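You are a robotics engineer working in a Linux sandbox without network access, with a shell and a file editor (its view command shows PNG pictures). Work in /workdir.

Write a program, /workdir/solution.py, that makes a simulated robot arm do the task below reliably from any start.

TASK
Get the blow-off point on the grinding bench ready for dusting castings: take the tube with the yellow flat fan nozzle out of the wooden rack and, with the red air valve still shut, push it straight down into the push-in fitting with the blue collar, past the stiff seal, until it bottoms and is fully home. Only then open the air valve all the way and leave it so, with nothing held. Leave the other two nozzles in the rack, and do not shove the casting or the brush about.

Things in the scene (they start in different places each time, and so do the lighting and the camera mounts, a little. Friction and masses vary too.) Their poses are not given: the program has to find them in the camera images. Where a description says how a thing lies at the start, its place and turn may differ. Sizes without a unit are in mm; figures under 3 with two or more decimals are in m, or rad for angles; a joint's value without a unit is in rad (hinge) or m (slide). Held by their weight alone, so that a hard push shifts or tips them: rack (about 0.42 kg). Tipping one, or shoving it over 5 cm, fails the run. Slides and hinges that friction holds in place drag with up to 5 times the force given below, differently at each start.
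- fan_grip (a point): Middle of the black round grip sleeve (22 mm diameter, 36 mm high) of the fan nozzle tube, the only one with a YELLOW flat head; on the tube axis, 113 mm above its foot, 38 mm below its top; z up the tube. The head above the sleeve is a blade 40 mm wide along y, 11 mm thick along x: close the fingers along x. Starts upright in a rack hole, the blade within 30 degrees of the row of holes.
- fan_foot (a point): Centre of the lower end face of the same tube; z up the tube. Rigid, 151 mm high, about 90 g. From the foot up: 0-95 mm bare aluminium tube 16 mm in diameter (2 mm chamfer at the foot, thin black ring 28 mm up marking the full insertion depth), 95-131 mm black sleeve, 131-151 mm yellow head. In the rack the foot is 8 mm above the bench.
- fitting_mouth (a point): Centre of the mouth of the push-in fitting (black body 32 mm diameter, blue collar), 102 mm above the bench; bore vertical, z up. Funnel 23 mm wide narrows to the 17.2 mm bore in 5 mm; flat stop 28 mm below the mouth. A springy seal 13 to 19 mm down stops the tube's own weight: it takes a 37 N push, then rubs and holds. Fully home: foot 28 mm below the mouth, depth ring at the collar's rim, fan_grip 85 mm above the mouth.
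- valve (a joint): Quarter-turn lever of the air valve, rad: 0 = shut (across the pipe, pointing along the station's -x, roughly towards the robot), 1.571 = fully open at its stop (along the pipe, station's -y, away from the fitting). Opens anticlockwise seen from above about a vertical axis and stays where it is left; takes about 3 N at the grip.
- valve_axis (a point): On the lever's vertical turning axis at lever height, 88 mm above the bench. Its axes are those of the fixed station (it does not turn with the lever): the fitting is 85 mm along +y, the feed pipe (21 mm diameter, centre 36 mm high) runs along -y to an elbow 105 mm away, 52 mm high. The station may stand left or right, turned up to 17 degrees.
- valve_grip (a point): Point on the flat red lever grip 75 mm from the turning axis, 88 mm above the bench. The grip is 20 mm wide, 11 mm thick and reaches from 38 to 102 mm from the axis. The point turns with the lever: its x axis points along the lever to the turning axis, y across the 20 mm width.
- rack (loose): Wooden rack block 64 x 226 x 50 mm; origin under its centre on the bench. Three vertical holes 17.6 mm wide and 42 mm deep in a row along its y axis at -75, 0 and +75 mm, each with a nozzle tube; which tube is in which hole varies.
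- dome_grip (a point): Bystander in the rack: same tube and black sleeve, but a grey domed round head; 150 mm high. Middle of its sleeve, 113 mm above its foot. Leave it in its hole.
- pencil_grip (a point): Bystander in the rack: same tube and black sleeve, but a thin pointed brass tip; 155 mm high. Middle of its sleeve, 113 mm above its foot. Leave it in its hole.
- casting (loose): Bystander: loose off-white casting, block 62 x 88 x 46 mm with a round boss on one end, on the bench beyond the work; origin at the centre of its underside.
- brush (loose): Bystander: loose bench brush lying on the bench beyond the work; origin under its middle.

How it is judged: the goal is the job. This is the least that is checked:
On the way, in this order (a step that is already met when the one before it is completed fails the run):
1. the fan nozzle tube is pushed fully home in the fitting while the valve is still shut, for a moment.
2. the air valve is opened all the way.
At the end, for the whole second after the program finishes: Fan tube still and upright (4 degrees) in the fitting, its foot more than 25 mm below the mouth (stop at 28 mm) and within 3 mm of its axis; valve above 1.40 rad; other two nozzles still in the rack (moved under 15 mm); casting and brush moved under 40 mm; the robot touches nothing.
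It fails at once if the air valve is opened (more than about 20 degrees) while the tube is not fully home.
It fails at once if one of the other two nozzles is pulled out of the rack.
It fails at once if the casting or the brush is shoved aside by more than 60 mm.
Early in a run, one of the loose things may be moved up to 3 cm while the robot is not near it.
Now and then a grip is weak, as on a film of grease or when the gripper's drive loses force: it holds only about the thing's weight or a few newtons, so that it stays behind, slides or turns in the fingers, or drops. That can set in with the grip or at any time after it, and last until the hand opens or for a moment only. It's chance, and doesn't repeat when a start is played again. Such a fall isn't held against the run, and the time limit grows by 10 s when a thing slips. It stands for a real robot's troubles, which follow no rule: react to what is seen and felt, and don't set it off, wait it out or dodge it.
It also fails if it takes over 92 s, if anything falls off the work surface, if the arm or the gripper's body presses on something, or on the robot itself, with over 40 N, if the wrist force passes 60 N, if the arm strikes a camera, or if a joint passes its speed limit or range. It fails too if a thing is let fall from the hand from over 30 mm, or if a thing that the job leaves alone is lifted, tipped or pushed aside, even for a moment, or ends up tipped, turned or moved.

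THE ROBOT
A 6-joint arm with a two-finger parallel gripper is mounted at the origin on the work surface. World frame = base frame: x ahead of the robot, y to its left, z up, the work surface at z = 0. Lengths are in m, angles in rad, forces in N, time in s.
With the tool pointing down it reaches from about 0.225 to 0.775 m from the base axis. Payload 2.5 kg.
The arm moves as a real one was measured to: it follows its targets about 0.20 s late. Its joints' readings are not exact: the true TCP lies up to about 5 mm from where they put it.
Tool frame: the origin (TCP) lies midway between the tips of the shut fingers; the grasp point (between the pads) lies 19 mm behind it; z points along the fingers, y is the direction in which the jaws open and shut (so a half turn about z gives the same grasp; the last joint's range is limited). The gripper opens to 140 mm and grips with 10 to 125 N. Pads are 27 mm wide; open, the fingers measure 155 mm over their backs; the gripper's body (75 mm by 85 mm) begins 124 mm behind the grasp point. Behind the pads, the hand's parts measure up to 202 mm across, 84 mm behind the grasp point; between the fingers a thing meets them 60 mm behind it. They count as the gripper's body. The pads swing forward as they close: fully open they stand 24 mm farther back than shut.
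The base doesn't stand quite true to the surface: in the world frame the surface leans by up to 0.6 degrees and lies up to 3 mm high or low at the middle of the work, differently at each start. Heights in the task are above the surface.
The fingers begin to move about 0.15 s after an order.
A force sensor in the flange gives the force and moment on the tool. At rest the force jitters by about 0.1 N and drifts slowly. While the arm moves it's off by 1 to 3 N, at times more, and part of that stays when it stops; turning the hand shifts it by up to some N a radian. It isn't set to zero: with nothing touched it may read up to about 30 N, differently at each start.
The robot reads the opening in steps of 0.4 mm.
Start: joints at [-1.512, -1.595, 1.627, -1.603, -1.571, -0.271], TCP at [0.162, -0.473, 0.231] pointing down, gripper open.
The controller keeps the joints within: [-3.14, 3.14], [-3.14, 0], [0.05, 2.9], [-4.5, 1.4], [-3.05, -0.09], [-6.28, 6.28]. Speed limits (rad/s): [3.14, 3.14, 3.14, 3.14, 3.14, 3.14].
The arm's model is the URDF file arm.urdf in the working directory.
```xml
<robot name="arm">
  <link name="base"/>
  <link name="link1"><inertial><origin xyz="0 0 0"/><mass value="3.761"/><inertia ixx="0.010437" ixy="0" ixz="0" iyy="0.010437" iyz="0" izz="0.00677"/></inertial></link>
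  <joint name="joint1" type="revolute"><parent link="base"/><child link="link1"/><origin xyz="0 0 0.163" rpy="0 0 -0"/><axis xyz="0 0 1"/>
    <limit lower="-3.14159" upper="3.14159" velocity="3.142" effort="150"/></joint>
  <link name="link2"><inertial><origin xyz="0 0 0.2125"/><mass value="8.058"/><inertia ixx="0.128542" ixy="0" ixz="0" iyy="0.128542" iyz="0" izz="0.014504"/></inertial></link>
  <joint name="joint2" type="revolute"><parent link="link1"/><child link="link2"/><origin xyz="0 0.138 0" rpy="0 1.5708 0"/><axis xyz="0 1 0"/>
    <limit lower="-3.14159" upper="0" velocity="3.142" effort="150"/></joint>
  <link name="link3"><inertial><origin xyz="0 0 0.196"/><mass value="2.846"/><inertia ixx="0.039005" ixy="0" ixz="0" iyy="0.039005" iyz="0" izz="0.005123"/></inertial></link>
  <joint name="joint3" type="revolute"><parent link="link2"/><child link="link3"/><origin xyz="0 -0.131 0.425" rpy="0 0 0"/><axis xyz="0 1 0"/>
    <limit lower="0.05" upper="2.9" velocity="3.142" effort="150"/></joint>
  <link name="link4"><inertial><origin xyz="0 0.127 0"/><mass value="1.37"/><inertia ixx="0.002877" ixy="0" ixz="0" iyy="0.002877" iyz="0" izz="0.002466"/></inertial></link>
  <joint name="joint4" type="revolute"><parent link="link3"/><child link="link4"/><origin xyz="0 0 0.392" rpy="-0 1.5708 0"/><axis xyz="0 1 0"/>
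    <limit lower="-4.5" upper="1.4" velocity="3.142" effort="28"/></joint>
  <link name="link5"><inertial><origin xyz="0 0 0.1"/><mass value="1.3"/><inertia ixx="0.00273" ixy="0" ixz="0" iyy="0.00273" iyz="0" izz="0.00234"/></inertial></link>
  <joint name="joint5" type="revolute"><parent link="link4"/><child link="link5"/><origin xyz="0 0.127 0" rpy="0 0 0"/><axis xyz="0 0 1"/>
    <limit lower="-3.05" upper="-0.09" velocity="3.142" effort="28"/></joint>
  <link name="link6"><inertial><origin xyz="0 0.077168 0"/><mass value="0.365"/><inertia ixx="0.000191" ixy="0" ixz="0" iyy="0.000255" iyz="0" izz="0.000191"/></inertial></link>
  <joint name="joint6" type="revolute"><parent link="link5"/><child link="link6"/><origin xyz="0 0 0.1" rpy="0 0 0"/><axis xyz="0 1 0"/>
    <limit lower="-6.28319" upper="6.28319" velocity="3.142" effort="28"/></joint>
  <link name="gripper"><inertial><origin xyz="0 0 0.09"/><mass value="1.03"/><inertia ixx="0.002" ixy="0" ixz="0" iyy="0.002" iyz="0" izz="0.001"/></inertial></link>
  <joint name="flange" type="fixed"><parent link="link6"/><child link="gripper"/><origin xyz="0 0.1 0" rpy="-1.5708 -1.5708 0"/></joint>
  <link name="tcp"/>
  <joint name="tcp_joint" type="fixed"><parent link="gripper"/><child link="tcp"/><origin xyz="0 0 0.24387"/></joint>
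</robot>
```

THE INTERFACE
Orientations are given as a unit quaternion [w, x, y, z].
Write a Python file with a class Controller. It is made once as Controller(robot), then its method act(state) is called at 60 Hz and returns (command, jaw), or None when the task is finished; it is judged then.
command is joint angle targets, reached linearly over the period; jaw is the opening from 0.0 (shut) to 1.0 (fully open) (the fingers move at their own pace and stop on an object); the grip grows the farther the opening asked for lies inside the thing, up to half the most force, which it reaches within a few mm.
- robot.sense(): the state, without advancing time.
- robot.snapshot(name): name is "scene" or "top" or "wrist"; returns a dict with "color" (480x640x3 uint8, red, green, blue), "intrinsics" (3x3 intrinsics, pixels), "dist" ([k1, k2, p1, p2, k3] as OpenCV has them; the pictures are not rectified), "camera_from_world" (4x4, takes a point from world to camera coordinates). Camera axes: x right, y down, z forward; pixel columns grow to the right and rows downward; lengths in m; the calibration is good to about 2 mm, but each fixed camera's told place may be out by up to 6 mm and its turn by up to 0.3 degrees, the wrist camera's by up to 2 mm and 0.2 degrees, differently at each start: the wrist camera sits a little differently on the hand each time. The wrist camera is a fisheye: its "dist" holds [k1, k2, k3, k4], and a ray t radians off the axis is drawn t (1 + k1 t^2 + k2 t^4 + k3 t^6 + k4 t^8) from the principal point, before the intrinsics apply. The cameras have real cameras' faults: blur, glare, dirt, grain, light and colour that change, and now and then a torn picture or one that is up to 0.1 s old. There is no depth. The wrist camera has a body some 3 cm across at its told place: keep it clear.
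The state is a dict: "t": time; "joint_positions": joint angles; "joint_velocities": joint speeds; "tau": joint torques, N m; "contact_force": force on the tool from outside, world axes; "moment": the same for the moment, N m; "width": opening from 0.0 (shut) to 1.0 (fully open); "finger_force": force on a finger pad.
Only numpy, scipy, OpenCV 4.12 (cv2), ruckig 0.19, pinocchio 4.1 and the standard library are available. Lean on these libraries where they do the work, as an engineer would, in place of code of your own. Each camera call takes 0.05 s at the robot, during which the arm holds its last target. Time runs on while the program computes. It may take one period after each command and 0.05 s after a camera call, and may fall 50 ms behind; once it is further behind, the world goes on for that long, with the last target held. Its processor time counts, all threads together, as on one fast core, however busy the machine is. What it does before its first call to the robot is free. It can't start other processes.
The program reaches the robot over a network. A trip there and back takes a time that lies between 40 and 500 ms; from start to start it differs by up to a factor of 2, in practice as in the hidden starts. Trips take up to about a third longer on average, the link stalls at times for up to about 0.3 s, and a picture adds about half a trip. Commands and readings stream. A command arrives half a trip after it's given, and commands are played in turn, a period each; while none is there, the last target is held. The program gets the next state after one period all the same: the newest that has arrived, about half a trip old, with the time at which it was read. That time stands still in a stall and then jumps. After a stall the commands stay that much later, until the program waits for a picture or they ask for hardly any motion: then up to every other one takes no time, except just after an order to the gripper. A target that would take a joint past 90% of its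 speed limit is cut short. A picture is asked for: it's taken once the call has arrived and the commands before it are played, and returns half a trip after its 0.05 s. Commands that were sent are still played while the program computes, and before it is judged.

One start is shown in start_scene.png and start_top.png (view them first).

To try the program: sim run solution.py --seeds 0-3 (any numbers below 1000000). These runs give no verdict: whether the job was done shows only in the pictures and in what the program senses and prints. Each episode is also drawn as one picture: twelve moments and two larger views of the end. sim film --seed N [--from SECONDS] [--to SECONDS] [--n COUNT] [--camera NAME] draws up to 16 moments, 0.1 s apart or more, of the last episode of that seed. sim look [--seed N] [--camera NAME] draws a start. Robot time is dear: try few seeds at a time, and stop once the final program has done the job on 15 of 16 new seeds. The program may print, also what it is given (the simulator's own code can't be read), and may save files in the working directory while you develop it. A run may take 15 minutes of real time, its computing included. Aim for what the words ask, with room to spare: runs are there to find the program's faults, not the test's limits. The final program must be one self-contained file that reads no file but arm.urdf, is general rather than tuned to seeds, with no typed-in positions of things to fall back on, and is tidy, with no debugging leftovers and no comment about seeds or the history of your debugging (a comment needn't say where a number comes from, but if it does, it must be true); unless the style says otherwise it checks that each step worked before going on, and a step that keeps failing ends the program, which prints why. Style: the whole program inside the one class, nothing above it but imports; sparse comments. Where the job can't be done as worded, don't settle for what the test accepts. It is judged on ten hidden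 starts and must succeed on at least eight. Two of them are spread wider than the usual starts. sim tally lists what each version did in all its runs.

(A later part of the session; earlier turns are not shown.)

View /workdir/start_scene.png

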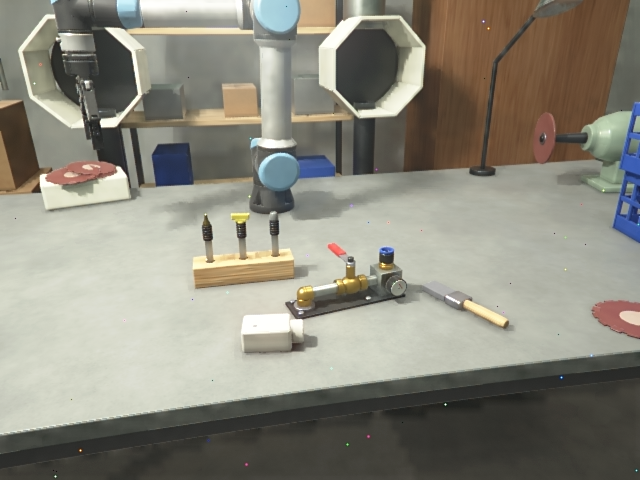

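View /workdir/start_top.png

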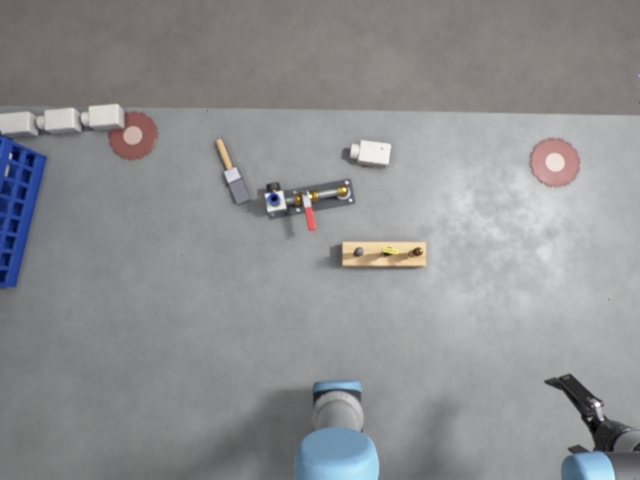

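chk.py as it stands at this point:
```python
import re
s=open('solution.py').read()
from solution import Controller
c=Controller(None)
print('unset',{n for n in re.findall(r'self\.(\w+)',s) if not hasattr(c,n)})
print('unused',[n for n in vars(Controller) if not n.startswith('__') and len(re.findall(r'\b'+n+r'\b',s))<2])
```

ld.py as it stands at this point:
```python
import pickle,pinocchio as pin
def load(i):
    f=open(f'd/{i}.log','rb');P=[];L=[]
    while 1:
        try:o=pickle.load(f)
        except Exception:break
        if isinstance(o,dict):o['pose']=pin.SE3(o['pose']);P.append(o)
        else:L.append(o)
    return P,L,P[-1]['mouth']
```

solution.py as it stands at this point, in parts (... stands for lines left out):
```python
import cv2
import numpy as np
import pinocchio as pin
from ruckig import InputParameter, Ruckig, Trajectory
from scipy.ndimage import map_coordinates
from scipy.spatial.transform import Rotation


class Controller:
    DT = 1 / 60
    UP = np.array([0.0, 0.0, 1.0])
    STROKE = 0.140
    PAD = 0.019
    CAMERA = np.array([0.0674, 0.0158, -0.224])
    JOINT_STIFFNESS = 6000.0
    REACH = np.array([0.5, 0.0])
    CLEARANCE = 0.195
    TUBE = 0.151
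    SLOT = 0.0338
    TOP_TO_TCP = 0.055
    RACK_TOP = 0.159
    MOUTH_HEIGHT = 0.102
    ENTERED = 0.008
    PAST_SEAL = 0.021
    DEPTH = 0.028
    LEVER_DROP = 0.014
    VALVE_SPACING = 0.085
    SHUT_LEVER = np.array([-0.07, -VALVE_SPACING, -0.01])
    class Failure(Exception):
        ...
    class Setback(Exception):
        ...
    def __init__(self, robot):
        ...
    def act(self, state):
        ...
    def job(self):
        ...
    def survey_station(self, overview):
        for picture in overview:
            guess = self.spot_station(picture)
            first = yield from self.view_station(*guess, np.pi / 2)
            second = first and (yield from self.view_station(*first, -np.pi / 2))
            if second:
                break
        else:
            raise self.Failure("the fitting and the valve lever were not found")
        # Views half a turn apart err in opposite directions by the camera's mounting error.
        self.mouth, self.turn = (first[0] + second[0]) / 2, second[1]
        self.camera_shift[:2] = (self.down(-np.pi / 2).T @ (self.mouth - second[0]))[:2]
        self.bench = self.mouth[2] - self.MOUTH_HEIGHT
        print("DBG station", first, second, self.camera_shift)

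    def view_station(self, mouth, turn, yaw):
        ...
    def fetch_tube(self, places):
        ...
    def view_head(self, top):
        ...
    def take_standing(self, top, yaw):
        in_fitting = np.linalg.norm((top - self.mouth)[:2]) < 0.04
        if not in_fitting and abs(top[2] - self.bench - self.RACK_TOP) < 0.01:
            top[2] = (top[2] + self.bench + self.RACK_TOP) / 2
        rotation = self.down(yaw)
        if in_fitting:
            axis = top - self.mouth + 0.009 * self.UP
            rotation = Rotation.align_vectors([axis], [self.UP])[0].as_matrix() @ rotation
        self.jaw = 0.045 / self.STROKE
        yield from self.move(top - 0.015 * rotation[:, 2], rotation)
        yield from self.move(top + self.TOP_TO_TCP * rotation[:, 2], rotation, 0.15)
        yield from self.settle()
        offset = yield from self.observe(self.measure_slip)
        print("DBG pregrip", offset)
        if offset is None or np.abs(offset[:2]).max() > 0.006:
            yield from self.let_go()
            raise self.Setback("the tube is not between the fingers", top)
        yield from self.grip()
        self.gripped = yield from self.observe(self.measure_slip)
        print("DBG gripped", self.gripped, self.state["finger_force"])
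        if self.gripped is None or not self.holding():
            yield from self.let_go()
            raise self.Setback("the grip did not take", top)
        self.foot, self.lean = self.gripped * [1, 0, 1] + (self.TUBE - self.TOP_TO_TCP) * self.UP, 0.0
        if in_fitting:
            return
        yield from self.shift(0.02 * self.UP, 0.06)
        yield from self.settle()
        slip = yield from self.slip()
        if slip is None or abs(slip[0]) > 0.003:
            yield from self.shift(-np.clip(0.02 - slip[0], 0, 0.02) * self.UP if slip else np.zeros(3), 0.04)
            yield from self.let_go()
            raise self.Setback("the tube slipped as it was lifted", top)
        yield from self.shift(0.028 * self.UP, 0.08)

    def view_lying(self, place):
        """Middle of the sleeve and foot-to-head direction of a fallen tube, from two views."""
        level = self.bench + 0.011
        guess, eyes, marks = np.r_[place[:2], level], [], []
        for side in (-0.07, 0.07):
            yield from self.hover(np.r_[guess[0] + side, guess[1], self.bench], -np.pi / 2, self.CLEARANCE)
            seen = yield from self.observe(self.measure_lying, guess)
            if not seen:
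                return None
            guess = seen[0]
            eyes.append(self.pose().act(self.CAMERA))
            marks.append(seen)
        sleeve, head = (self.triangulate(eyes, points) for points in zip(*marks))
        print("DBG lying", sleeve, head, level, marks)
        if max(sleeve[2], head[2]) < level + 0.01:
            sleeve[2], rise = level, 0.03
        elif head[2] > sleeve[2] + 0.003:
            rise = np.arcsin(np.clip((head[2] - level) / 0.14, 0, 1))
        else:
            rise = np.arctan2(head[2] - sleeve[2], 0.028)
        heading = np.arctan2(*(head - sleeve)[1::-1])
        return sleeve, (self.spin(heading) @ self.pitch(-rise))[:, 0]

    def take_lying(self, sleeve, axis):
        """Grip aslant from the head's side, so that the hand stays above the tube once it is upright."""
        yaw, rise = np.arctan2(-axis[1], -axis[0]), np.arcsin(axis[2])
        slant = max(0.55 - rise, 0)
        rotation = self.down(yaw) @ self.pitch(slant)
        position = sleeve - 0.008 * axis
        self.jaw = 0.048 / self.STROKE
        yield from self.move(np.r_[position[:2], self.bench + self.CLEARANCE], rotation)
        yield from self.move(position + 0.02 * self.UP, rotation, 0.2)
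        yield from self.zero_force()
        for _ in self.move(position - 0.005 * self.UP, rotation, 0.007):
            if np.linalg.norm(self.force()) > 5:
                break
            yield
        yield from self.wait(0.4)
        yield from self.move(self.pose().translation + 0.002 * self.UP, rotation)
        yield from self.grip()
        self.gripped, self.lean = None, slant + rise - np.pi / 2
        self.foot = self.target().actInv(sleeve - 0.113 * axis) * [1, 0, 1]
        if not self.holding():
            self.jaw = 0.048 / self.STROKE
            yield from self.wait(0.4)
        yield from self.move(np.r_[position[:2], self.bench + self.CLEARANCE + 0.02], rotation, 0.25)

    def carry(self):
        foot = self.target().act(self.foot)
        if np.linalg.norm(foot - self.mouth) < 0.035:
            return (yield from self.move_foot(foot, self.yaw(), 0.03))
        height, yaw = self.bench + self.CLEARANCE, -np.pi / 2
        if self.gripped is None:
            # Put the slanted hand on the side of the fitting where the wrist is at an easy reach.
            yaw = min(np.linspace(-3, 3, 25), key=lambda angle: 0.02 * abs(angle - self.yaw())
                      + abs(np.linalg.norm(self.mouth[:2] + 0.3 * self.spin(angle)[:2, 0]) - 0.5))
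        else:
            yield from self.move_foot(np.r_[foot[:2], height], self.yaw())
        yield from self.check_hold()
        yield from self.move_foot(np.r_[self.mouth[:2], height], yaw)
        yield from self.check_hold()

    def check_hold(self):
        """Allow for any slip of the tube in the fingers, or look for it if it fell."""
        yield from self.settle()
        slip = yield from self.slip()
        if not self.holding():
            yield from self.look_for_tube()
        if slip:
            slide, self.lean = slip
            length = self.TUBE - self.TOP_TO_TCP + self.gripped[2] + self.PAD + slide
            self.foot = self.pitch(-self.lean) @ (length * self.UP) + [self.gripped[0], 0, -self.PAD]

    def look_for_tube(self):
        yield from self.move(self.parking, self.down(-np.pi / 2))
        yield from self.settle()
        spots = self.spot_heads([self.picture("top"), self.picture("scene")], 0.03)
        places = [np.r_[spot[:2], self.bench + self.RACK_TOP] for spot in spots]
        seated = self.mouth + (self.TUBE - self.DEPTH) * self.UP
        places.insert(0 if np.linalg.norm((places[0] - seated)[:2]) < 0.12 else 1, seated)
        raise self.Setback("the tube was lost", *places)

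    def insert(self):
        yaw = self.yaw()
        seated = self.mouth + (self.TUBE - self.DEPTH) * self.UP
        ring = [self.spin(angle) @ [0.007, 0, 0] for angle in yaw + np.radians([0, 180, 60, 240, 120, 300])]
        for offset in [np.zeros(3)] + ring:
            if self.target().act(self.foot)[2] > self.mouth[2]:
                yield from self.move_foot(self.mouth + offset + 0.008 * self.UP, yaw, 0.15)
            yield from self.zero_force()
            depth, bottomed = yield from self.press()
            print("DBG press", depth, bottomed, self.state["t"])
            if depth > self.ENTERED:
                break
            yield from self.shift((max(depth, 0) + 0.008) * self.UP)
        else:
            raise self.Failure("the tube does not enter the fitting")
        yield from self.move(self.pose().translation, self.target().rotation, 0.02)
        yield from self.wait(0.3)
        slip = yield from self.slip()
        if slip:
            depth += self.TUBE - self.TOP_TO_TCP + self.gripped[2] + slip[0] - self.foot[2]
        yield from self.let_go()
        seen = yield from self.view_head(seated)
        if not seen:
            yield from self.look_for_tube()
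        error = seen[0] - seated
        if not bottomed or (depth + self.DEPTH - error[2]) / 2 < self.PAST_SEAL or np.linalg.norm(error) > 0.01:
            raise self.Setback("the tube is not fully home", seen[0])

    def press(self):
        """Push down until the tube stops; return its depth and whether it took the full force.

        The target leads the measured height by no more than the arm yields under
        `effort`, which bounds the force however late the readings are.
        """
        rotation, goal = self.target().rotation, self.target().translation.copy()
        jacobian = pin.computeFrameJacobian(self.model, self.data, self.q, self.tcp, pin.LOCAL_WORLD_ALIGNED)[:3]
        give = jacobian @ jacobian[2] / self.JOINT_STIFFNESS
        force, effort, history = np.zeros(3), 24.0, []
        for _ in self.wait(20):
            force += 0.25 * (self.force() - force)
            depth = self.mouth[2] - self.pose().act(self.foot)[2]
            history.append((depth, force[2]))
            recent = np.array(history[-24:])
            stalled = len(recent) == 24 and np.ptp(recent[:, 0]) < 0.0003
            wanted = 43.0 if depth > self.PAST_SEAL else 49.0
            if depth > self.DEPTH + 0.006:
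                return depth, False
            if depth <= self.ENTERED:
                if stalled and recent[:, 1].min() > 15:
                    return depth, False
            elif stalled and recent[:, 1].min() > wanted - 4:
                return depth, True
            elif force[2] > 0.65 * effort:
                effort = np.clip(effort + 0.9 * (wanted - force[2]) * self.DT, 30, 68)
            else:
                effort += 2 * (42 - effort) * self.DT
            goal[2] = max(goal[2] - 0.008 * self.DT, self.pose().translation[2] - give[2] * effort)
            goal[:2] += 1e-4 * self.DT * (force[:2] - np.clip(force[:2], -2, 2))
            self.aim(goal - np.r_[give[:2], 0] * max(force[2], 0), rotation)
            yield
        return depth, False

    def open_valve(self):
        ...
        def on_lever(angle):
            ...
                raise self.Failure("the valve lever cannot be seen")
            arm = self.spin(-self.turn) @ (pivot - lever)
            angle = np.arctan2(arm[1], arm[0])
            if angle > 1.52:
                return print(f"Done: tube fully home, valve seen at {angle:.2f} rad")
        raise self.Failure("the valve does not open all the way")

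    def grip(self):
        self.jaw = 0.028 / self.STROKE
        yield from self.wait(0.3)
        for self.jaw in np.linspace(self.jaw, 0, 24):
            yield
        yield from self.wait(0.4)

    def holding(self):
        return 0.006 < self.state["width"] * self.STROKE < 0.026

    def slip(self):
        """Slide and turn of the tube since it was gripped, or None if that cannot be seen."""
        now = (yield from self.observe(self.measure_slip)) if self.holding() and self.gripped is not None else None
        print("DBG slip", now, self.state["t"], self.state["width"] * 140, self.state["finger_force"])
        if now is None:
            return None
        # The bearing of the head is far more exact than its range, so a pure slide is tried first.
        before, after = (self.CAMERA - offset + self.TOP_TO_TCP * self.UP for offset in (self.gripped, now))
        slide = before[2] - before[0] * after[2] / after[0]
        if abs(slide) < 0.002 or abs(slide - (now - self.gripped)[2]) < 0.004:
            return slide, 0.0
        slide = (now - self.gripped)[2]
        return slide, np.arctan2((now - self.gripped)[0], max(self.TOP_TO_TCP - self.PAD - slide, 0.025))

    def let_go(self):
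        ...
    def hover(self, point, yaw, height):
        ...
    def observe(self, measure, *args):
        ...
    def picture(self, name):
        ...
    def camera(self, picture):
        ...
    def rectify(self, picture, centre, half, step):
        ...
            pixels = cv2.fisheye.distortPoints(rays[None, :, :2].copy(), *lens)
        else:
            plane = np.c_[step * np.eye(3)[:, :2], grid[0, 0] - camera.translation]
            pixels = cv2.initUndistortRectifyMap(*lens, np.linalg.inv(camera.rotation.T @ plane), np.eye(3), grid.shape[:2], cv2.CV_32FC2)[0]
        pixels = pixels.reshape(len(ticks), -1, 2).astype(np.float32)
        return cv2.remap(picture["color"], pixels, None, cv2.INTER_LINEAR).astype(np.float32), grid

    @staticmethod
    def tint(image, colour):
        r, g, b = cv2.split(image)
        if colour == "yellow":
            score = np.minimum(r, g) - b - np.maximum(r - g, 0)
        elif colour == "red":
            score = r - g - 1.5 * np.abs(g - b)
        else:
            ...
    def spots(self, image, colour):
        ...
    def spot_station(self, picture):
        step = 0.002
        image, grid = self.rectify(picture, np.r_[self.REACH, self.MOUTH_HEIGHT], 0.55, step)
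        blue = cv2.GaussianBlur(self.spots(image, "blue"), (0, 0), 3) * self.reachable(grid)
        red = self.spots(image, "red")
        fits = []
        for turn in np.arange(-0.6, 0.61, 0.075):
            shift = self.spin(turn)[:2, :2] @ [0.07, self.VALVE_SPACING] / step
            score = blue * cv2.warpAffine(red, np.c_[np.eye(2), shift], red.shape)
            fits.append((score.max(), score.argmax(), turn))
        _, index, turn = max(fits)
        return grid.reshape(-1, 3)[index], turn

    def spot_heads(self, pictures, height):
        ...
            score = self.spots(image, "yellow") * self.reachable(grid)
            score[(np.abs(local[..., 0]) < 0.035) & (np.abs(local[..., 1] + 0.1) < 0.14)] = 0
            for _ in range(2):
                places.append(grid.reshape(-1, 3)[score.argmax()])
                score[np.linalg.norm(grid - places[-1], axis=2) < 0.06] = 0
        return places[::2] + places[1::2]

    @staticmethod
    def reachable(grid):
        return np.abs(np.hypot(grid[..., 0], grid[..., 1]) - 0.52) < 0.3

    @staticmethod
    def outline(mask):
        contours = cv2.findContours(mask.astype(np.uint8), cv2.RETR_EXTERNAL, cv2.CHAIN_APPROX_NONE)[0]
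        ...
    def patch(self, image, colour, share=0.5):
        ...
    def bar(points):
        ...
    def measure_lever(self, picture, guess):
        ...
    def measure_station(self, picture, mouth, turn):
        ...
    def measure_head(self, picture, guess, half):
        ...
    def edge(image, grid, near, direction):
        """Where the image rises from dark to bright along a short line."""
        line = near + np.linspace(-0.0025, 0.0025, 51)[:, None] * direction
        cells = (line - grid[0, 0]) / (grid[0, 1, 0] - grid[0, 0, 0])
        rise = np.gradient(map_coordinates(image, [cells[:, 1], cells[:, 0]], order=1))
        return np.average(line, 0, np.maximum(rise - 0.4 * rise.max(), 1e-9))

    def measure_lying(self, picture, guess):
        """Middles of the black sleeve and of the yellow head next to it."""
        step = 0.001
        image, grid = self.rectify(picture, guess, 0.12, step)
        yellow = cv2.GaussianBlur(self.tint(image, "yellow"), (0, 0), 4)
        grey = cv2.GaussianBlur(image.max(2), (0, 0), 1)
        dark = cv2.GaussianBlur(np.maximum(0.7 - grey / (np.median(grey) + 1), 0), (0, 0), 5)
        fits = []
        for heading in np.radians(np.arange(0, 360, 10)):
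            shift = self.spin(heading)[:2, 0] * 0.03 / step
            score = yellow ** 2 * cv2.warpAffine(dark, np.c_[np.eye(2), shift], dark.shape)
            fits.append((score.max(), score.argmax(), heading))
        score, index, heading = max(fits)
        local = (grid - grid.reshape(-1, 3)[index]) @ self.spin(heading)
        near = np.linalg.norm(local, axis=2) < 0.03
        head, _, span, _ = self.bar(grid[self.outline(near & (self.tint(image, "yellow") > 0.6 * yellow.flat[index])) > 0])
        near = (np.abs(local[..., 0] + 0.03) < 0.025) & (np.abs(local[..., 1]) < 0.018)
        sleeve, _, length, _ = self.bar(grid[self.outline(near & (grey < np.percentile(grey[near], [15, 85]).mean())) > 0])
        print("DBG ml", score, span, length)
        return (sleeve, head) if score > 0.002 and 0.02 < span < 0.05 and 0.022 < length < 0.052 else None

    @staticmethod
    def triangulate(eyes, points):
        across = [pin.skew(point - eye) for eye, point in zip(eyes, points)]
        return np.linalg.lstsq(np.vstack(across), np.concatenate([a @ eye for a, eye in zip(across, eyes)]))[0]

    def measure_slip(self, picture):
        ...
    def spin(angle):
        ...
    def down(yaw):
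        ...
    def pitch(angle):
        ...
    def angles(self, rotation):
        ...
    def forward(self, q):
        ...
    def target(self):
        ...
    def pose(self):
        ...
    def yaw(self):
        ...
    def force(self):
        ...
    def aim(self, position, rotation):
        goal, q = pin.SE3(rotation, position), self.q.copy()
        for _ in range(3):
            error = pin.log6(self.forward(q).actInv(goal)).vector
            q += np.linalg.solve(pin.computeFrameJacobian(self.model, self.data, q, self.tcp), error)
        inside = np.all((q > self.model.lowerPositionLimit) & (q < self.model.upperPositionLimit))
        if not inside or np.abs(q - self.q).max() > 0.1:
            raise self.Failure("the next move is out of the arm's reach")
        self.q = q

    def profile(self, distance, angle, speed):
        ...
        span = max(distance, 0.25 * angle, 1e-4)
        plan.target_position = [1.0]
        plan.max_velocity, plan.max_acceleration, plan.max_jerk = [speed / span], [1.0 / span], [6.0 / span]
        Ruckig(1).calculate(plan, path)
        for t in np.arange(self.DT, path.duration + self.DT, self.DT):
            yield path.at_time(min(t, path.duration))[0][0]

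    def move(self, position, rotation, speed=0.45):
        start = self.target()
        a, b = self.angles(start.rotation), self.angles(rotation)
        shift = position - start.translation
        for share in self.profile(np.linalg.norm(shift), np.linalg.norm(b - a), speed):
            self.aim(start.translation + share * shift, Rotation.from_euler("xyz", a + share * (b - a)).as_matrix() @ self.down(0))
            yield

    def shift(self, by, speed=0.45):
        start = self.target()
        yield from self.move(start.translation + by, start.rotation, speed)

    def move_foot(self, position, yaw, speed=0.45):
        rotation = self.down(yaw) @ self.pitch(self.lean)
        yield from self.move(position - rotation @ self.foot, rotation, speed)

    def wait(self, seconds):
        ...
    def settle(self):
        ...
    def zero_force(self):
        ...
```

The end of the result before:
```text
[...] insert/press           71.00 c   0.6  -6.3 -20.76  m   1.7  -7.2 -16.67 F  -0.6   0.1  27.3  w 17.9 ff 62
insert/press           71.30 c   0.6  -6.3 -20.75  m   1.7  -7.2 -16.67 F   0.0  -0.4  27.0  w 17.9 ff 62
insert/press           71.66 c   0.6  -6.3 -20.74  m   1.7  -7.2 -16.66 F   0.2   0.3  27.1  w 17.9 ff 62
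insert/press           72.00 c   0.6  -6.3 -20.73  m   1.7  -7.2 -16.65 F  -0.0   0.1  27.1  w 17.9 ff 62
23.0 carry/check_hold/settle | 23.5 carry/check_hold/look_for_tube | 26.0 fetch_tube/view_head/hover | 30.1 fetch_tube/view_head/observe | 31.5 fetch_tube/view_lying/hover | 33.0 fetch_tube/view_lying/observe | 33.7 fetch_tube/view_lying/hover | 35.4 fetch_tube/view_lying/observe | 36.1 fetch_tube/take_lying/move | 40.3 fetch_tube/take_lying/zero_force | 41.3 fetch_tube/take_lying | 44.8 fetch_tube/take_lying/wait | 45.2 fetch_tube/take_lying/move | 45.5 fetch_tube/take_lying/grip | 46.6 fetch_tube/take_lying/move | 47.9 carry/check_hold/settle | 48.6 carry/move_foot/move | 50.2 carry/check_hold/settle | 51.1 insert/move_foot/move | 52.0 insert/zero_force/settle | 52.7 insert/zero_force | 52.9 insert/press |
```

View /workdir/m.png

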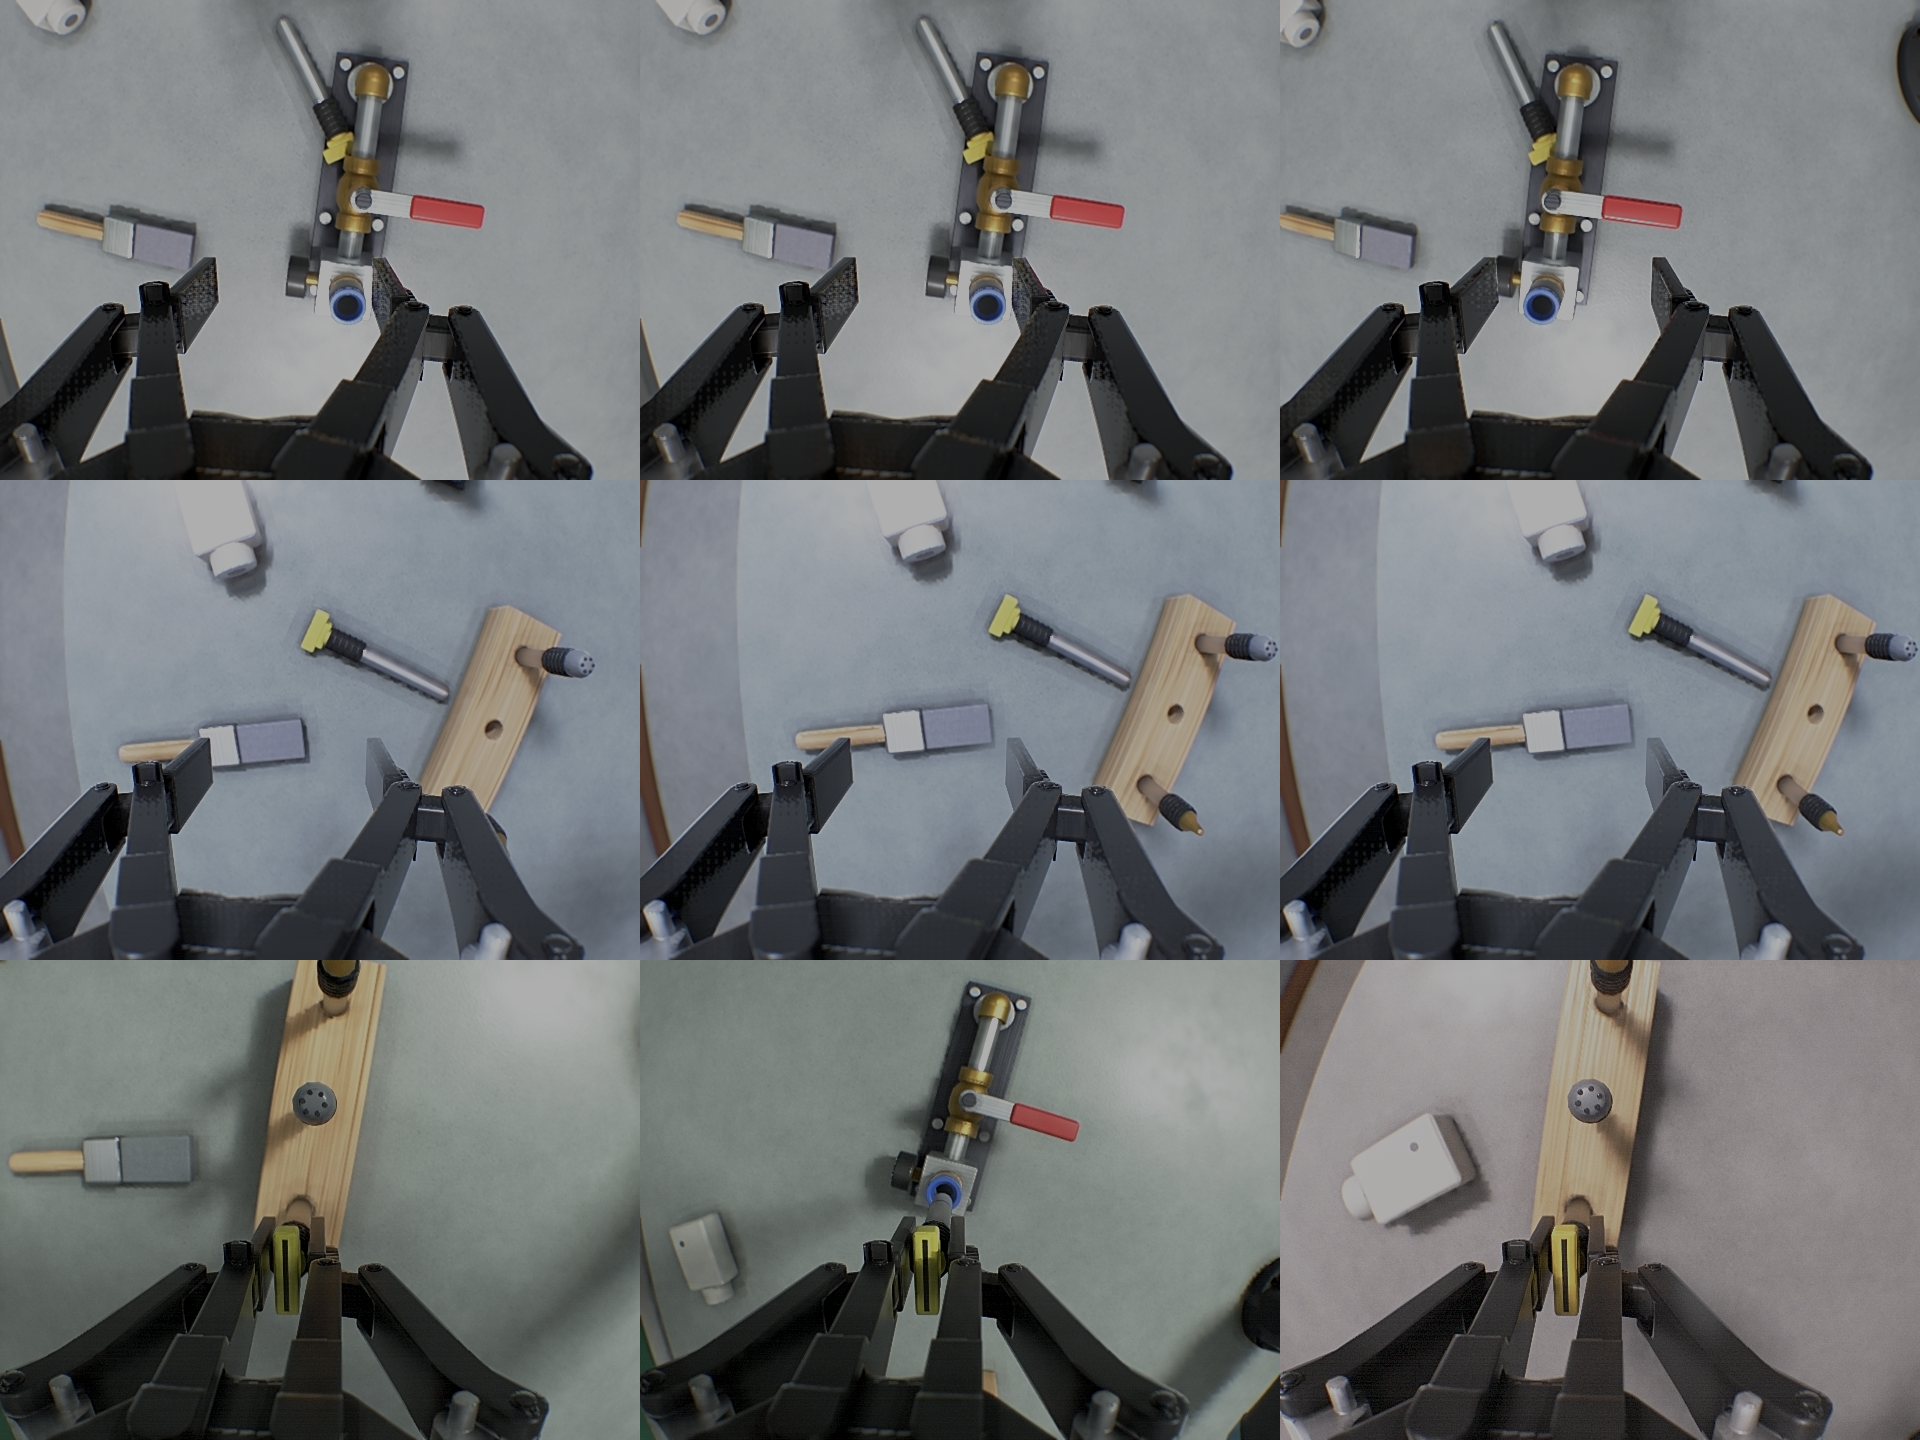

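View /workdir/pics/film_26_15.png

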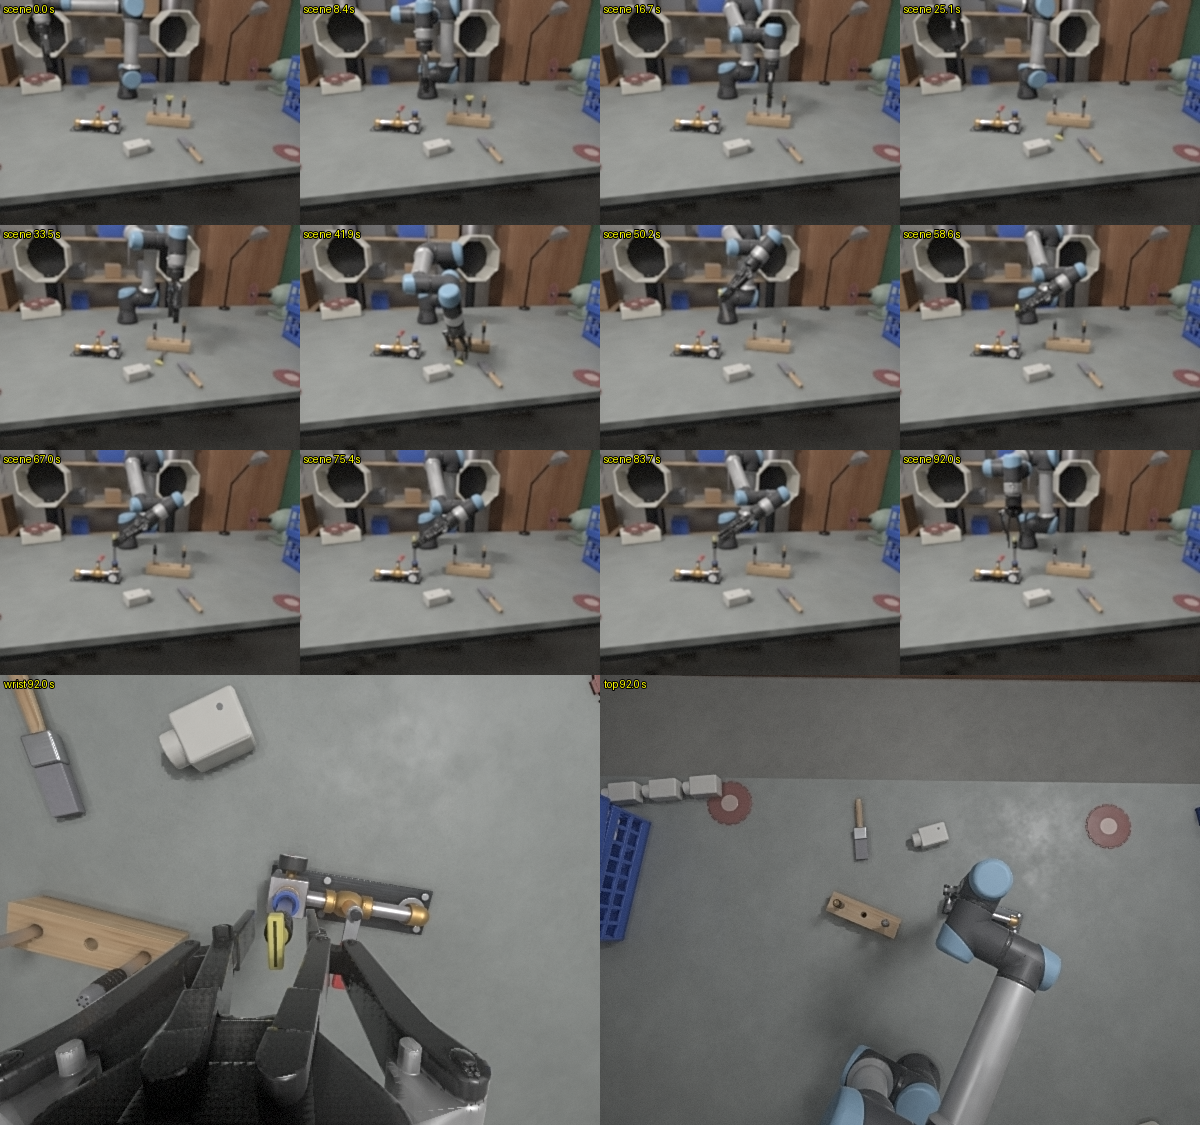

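```bash
cd /workdir; cp solution.py v2.py; cat > ed.py <<'E'
s=open('solution.py').read()
def rep(a,b):
    global s
    assert s.count(a)==1,a
    s=s.replace(a,b)
def between(a,b,new):
    global s
    i=s.index(a);j=s.index(b,i);s=s[:i]+new+s[j:]
def save(): open('solution.py','w').write(s)
E
cat > edit.py <<'E'
from ed import *
rep("JOINT_STIFFNESS = 6000.0","JOINT_STIFFNESS = np.repeat([6000.0, 1500.0], 3)")
rep("jacobian @ jacobian[2] / self.JOINT_STIFFNESS","jacobian @ (jacobian[2] / self.JOINT_STIFFNESS)")
rep("elif force[2] > 0.65 * effort:","elif stalled or force[2] > 0.7 * effort:")
rep("2 * (42 - effort)","2 * (40 - effort)")
rep("recent[:, 1].min() > 15","recent[:, 1].min() > 13")
between("    def view_lying","    def check_hold",'''    def view_lying(self, place):
        """Middle of the sleeve and foot-to-head direction of a tube fallen with its foot on the bench."""
        level = self.bench + 0.011
        guess, eyes, heads = np.r_[place[:2], level], [], []
        for side in (0.1, 0):
            yield from self.hover(np.r_[guess[0] - side, guess[1], self.bench], -np.pi / 2, self.CLEARANCE)
            seen = yield from self.observe(self.measure_lying, guess)
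            if not seen:
                return None
            guess, heading = seen
            eyes.append(self.pose().act(self.CAMERA))
            heads.append(guess)
        head = self.triangulate(eyes, heads)
        print("DBG lying", head, heading, level)
        if head[2] < level + 0.01:
            head = guess
        rise = np.arcsin(np.clip((head[2] - level + 0.002) / 0.14, 0, 1))
        axis = (self.spin(heading) @ self.pitch(-rise))[:, 0]
        return head - 0.029 * axis, axis

    def take_lying(self, sleeve, axis):
        """Grip aslant from the head's side, so that the hand stays above the tube once it is upright."""
        yaw, rise = np.arctan2(-axis[1], -axis[0]), np.arcsin(axis[2])
        position = sleeve - 0.008 * axis
        for slant in np.maximum(np.array([0.55, 0.2]) - rise, 0):
            rotation = self.down(yaw) @ self.pitch(slant)
            if self.clear_of_station(position, rotation):
                break
        else:
            raise self.Failure("the tube fell too near the valve to be picked up")
        self.jaw = 0.048 / self.STROKE
        yield from self.move(np.r_[position[:2], self.bench + self.CLEARANCE], rotation)
        yield from self.move(position + 0.008 * self.UP, rotation, 0.2)
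        yield from self.zero_force()
        for _ in self.move(position - 0.006 * self.UP, rotation, 0.005):
            if np.linalg.norm(self.force()) > 5:
                sleeve[2] = self.pose().translation[2] + 0.011 - 0.0135 * np.sin(slant)
                break
            yield
        yield from self.move(self.pose().translation + 0.0015 * self.UP, rotation)
        yield from self.grip()
        self.gripped, self.lean = None, slant + rise - np.pi / 2
        self.foot = self.target().actInv(sleeve - 0.113 * axis) * [1, 0, 1]
        yield from self.move(np.r_[position[:2], self.bench + self.CLEARANCE + 0.04], rotation, 0.3)
        yield from self.check_hold()

    def clear_of_station(self, position, rotation):
        hand = [[0, side * min(0.03 + back / 2, 0.07), -back]
                for back in np.linspace(0, 0.14, 8) for side in (-1, -0.5, 0.5, 1)]
        hand = (position + hand @ rotation.T - self.mouth) @ self.spin(self.turn)
        tall_parts = [[0, 0]] + [[-x, -self.VALVE_SPACING] for x in np.linspace(0, 0.1, 5)]
        return bool(np.all(cdist(hand[hand[:, 2] < 0.02, :2], tall_parts) > 0.035))

    def carry(self):
        foot = self.target().act(self.foot)
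        if np.linalg.norm(foot - self.mouth) < 0.035:
            return (yield from self.move_foot(foot, self.yaw(), 0.03))
        height, yaw = self.bench + self.CLEARANCE, -np.pi / 2
        if self.gripped is None:
            # Put the slanted hand on the side of the fitting where the wrist is at an easy reach.
            yaw = min(np.linspace(-3, 3, 25), key=lambda angle: 0.02 * abs(angle - self.yaw())
                      + abs(np.linalg.norm(self.mouth[:2] + 0.3 * self.spin(angle)[:2, 0]) - 0.42))
        else:
            yield from self.move_foot(np.r_[foot[:2], height], self.yaw())
        yield from self.move_foot(np.r_[self.mouth[:2], height], yaw)
        yield from self.check_hold()

''')
between("        self.foot, self.lean = self.gripped *","    def view_lying",'''        # The plan and the picture are about equally sure of where the tube sits.
        self.first_foot = self.gripped * [0.5, 0, 0.5] + (self.TUBE - self.TOP_TO_TCP) * self.UP
        self.foot, self.lean = self.first_foot, 0.0
        if in_fitting:
            return
        yield from self.shift(0.02 * self.UP, 0.06)
        yield from self.settle()
        slide, turn = (yield from self.slip()) or (0.0, 0.0)
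        if abs(slide) > 0.003 or abs(turn) > 0.04 or not self.firm():
            yield from self.shift(-np.clip(0.017 - slide, 0, 0.017) * self.UP, 0.05)
            yield from self.let_go()
            raise self.Setback("the grip gave way as the tube was lifted", top)
        yield from self.shift(0.028 * self.UP, 0.08)

''')
between("            length = self.TUBE","    def look_for_tube",'''            pads = np.array([self.first_foot[0], 0, -self.PAD])
            self.foot = pads + self.pitch(-self.lean) @ (self.first_foot + slide * self.UP - pads)

''')
between("    def insert(self)","        seen = yield from self.view_head(seated)",'''    def insert(self):
        yaw = self.yaw()
        ring = [self.spin(angle) @ [0.007, 0, 0] for angle in yaw + np.radians([180, 0, 60, 240, 120, 300])]
        for offset in [np.zeros(3)] + ring:
            if self.target().act(self.foot)[2] > self.mouth[2]:
                yield from self.move_foot(self.mouth + offset + 0.007 * self.UP, yaw, 0.2)
            yield from self.zero_force()
            bottomed = yield from self.press()
            reached = self.pose()
            entered = self.depth(reached) > self.ENTERED
            yield from self.move(reached.translation, self.target().rotation, 0.02)
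            yield from self.wait(0.3)
            yield from self.check_hold()
            depth = self.depth(reached)
            print("DBG press", depth, entered, bottomed, self.state["t"])
            if depth > self.ENTERED:
                break
            yield from self.shift((max(depth, 0) + 0.007) * self.UP)
        else:
            raise self.Failure("the tube does not enter the fitting")
        yield from self.let_go()
'''.replace("            entered = self.depth(reached) > self.ENTERED\n","").replace("entered, ",""))
rep("self.view_head(seated)","self.view_head(self.seated)")
rep("seen[0] - seated","seen[0] - self.seated")
rep("        seated = self.mouth + (self.TUBE - self.DEPTH) * self.UP\n","")
rep("(places[0] - seated)[:2]) < 0.12 else 1, seated)","(places[0] - self.seated)[:2]) < 0.12 else 1, self.seated)")
rep("self.MOUTH_HEIGHT\n        print","self.MOUTH_HEIGHT\n        self.seated = self.mouth + (self.TUBE - self.DEPTH) * self.UP\n        print")
rep('''fell."""
        yield from self.settle()
''','''fell."""
''')
rep('''yaw)
        yield from self.check_hold()''','''yaw)
        yield from self.settle()
        yield from self.check_hold()''')
rep('''    def look_for_tube(self):
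''','''    def look_for_tube(self):
        if self.target().translation[2] < self.seated[2] + 0.02:
            yield from self.let_go()
''')
rep("    def press(self):",'''    def depth(self, pose):
        return self.mouth[2] - pose.act(self.foot)[2]

    def press(self):''')
rep("depth = self.mouth[2] - self.pose().act(self.foot)[2]","depth = self.depth(self.pose())")
rep("return its depth and whether","return whether")
import ed
ed.s=ed.s.replace("return depth, False","return False").replace("return depth, True","return True")
rep("self.wait(20)","self.wait(14)")
between("    def grip(self)","    def holding",'''    def grip(self):
        for attempt in range(3):
            if attempt:
                print("Gripping again: the pads press too lightly")
                self.jaw = 0.048 / self.STROKE
                yield from self.wait(0.5)
            self.jaw = 0.028 / self.STROKE
            yield from self.wait(0.3)
            for jaw in np.linspace(self.jaw, 0, 24):
                self.jaw = jaw
                yield
            for _ in self.wait(0.9):
                if self.firm():
                    return
                yield

    def firm(self):
        return self.holding() and self.state["finger_force"] > 45

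''')
rep("(now - self.gripped)[2]) < 0.004","(now - self.gripped)[2]) < 0.006")
between("    def measure_lying","    @staticmethod\n    def triangulate",'''    def measure_lying(self, picture, guess):
        """Middle of the yellow head, and the heading along which a dark sleeve and a straight tube lead to it."""
        step = 0.001
        image, grid = self.rectify(picture, guess, 0.12, step)
        yellow = self.tint(image, "yellow")
        smooth = cv2.GaussianBlur(yellow, (0, 0), 4)
        near = np.linalg.norm(grid - grid.reshape(-1, 3)[smooth.argmax()], axis=2) < 0.03
        head, _, span, _ = self.bar(grid[self.outline(near & (yellow > 0.65 * smooth.max())) > 0])
        if smooth.max() < 0.15 or not 0.02 < span < 0.05:
            return None
        grey = self.rectify(picture, head, 0.15, step)[0].max(2)
        middle, fits = len(grey) // 2, []
        for heading in np.radians(np.arange(0, 360, 2)):
            turn = -self.spin(heading)[:2, :2]
            strip = cv2.warpAffine(grey, np.c_[turn, middle - 14 * turn[:, 1]], (135, 29),
                                   flags=cv2.INTER_LINEAR | cv2.WARP_INVERSE_MAP)
            slope = np.gradient(np.median(strip[:, 55:], 1))
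            mirrored = -np.convolve(slope, slope)[22:35].min()
            fits.append((mirrored * max(np.median(grey) - strip[8:21, 15:43].mean(), 0), heading))
        return head, max(fits)[1]

''')
rep("import map_coordinates\n","import map_coordinates\nfrom scipy.spatial.distance import cdist\n")
rep(".max() > 0.1:",".max() > 0.15:")
between("    def move(self","    def shift(",'''    def move(self, position, rotation, speed=0.45):
        """Move the tool; long moves bow away from the base."""
        start = self.target()
        origin, a, b = start.translation, self.angles(start.rotation), self.angles(rotation)
        radii = np.hypot(*origin[:2]), np.hypot(*position[:2])
        for share in self.profile(np.linalg.norm(position - origin), np.linalg.norm(b - a), speed):
            point = origin + share * (position - origin)
            point[:2] *= np.interp(share, [0, 1], radii) / np.hypot(*point[:2])
            self.aim(point, Rotation.from_euler("xyz", a + share * (b - a)).as_matrix() @ self.down(0))
            yield

''')
save()
E
python3 edit.py; python3 chk.py; python3 - <<'E'
from solution import *
import ld,time
c=Controller(None)
for i,g,t0,t1 in (('c214',[.494,.118,.007],38,44),('9541',[.658,.08,.002],31,36)):
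    for p in ld.load(i)[0]:
        if p['name']=='wrist' and t0<p['t']<t1:
            t=time.time();r=c.measure_lying(p,np.array(g));print(i,p['t'],r and (r[0].round(4),np.degrees(r[1])),round(time.time()-t,3))
E
cat > f_push.py <<'E'
    n=0
    def fault(s,o):
        if s.n==0 and s.where=='insert/press' and s.depth(s.pose())>0.010: s.n=1
        if s.n==1 and 'let_go' in s.where: s.n=2
        return (o[0],0.0225/0.14) if s.n==1 else o
E
cat solution.py devtail.py f_push.py > devf.py; sim run devf.py --seeds 16-17 | grep -v -e "DBG station"  -e printed
```

```text
unset {'parking', 'mouth', 'turn', 'first_foot', 'gripped', 'lean', 'foot', 'seated', 'state', 'bench'}
unused []
c214 38.8833 (array([0.4763, 0.1118, 0.007 ]), np.float64(112.0)) 0.073
c214 39.1333 (array([0.4765, 0.1116, 0.007 ]), np.float64(112.0)) 0.089
c214 39.3667 (array([0.4764, 0.1118, 0.007 ]), np.float64(112.0)) 0.085
c214 39.7417 (array([0.4764, 0.1118, 0.007 ]), np.float64(112.0)) 0.075
c214 41.3833 (array([0.4794, 0.1127, 0.007 ]), np.float64(112.0)) 0.147
c214 41.6417 (array([0.4793, 0.1127, 0.007 ]), np.float64(112.0)) 0.103
c214 43.4583 (array([0.4732, 0.1127, 0.007 ]), np.float64(90.0)) 0.131
c214 43.725 (array([0.4731, 0.1123, 0.007 ]), np.float64(90.0)) 0.098
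9541 31.1333 (array([0.6598, 0.0788, 0.002 ]), np.float64(336.0)) 0.106
9541 32.975 (array([0.661 , 0.0789, 0.002 ]), np.float64(334.0)) 0.083
9541 33.3167 (array([0.661 , 0.0792, 0.002 ]), np.float64(336.0)) 0.112
9541 35.3667 (array([0.6591, 0.078 , 0.002 ]), np.float64(336.0)) 0.089
9541 35.75 (array([0.6592, 0.078 , 0.002 ]), np.float64(336.0)) 0.091
seed 16: ran (71.51 s, 0.13 s of it while the program computed)
  peaks (forces smoothed over 0.04 s; joint_speed as a share of its limit): {'wrist_N': 44.55, 'joint_speed': 0.63}
    ID df19
    DBG head [ 0.69  -0.12   0.159] (array([ 0.6945, -0.1165,  0.1569]), -1.136884287699127)
    DBG pregrip [ 0.0003  0.0005 -0.0031]
    DBG gripped [ 0.0004  0.0011 -0.0028] 60.80227978527546
    DBG slip [ 0.0005  0.0011 -0.0031] 19.0833 19.502000000000002 60.848425179719925
    DBG slip [ 0.      0.001  -0.0022] 23.8167 19.502000000000002 60.86581774055958
    DBG slip [-0.0003  0.0015 -0.021 ] 33.1583 22.685999999999996 0.0030346435960382223
    DBG press 0.014682447315471858 False 33.1583
    DBG head [0.6138 0.3088 0.2228] (array([0.5773, 0.2969, 0.2296]), -1.5807474383781768)
    DBG head [0.5773 0.2969 0.2296] (array([0.5775, 0.2975, 0.228 ]), -1.5966493333955714)
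    Trying again: the tube is not fully home
    DBG head [0.5775 0.2975 0.228 ] (array([0.5776, 0.2976, 0.2286]), -1.5984618879237324)
    DBG pregrip [ 0.0016  0.0004 -0.0084]
    DBG gripped [ 0.0011  0.0019 -0.0079] 10.578483492136002
    DBG slip [-0.0019  0.001  -0.0085] 54.5917 19.9 62.075383576448075
    DBG press 0.03286434927240944 True 54.5917
    DBG head [0.6138 0.3088 0.2228] (array([0.6136, 0.311 , 0.2226]), -1.595519547969511)
    DBG valve 1.6286666666666547 8.803282762723313
    Done: tube fully home, valve seen at 1.58 rad
seed 17: ran (89.67 s, 0.14 s of it while the program computed)
  peaks (forces smoothed over 0.04 s; joint_speed as a share of its limit): {'wrist_N': 41.86, 'joint_speed': 0.69}
    ID 40e4
    DBG head [0.56  0.184 0.159] (array([0.5651, 0.1805, 0.1586]), -1.8602833830497139)
    DBG pregrip [-0.0004  0.0002 -0.003 ]
    DBG gripped [-0.0003  0.0004 -0.0029] 60.82406982779503
    DBG slip [-0.0003  0.0005 -0.0029] 18.7 19.104 60.85269145667553
    DBG slip [-0.0001  0.0005 -0.0034] 23.05 19.104 60.87725020945072
    DBG slip None 34.8167 22.685999999999996 0.0
    DBG press 0.03403421165492623 False 34.8167
    DBG head [ 0.5351 -0.0678  0.2212] (array([ 0.5345, -0.0242,  0.2098]), -1.5385928686751722)
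    DBG head [ 0.5345 -0.0242  0.2098] (array([ 0.535 , -0.0279,  0.2245]), -1.543144717378558)
    DBG head [ 0.535  -0.0279  0.2245] (array([ 0.535 , -0.0278,  0.2215]), -1.5448991144913524)
    Trying again: the tube is not fully home
    DBG head [ 0.535  -0.0278  0.2215] (array([ 0.535 , -0.0279,  0.2223]), -1.5475927329384964)
    DBG pregrip [-0.0019 -0.0008  0.0024]
    DBG gripped [-0.0019 -0.0004  0.0024] 60.7916881114744
    DBG slip [ 0.0031  0.0008 -0.0099] 57.475 19.502000000000002 61.258116114362586
    DBG press 0.034002793189198646 False 57.475
    DBG head [ 0.5351 -0.0678  0.2212] (array([ 0.5336, -0.0726,  0.2224]), -1.5470639580607666)
    Trying again: the tube is not fully home
    DBG head [ 0.5336 -0.0726  0.2224] (array([ 0.5335, -0.0726,  0.2236]), -1.5468343809723233)
    DBG pregrip [ 0.0006  0.0004 -0.0034]
    DBG gripped [ 0.0006  0.0008 -0.0028] 60.892760530114174
    DBG slip [-0.0004  0.0005 -0.0002] 72.0083 19.104 61.95446513593197
    DBG press 0.025393902055234494 True 72.0083
    DBG head [ 0.5351 -0.0678  0.2212] (array([ 0.5354, -0.0678,  0.2229]), -1.5506824956805925)
    DBG valve 1.6486666666666525 11.00183763915679
    Done: tube fully home, valve seen at 1.57 rad
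seed 16 drawn, picture: /workdir/pics/film_28_16.png
seed 17 drawn, picture: /workdir/pics/film_28_17.png
2 run
```

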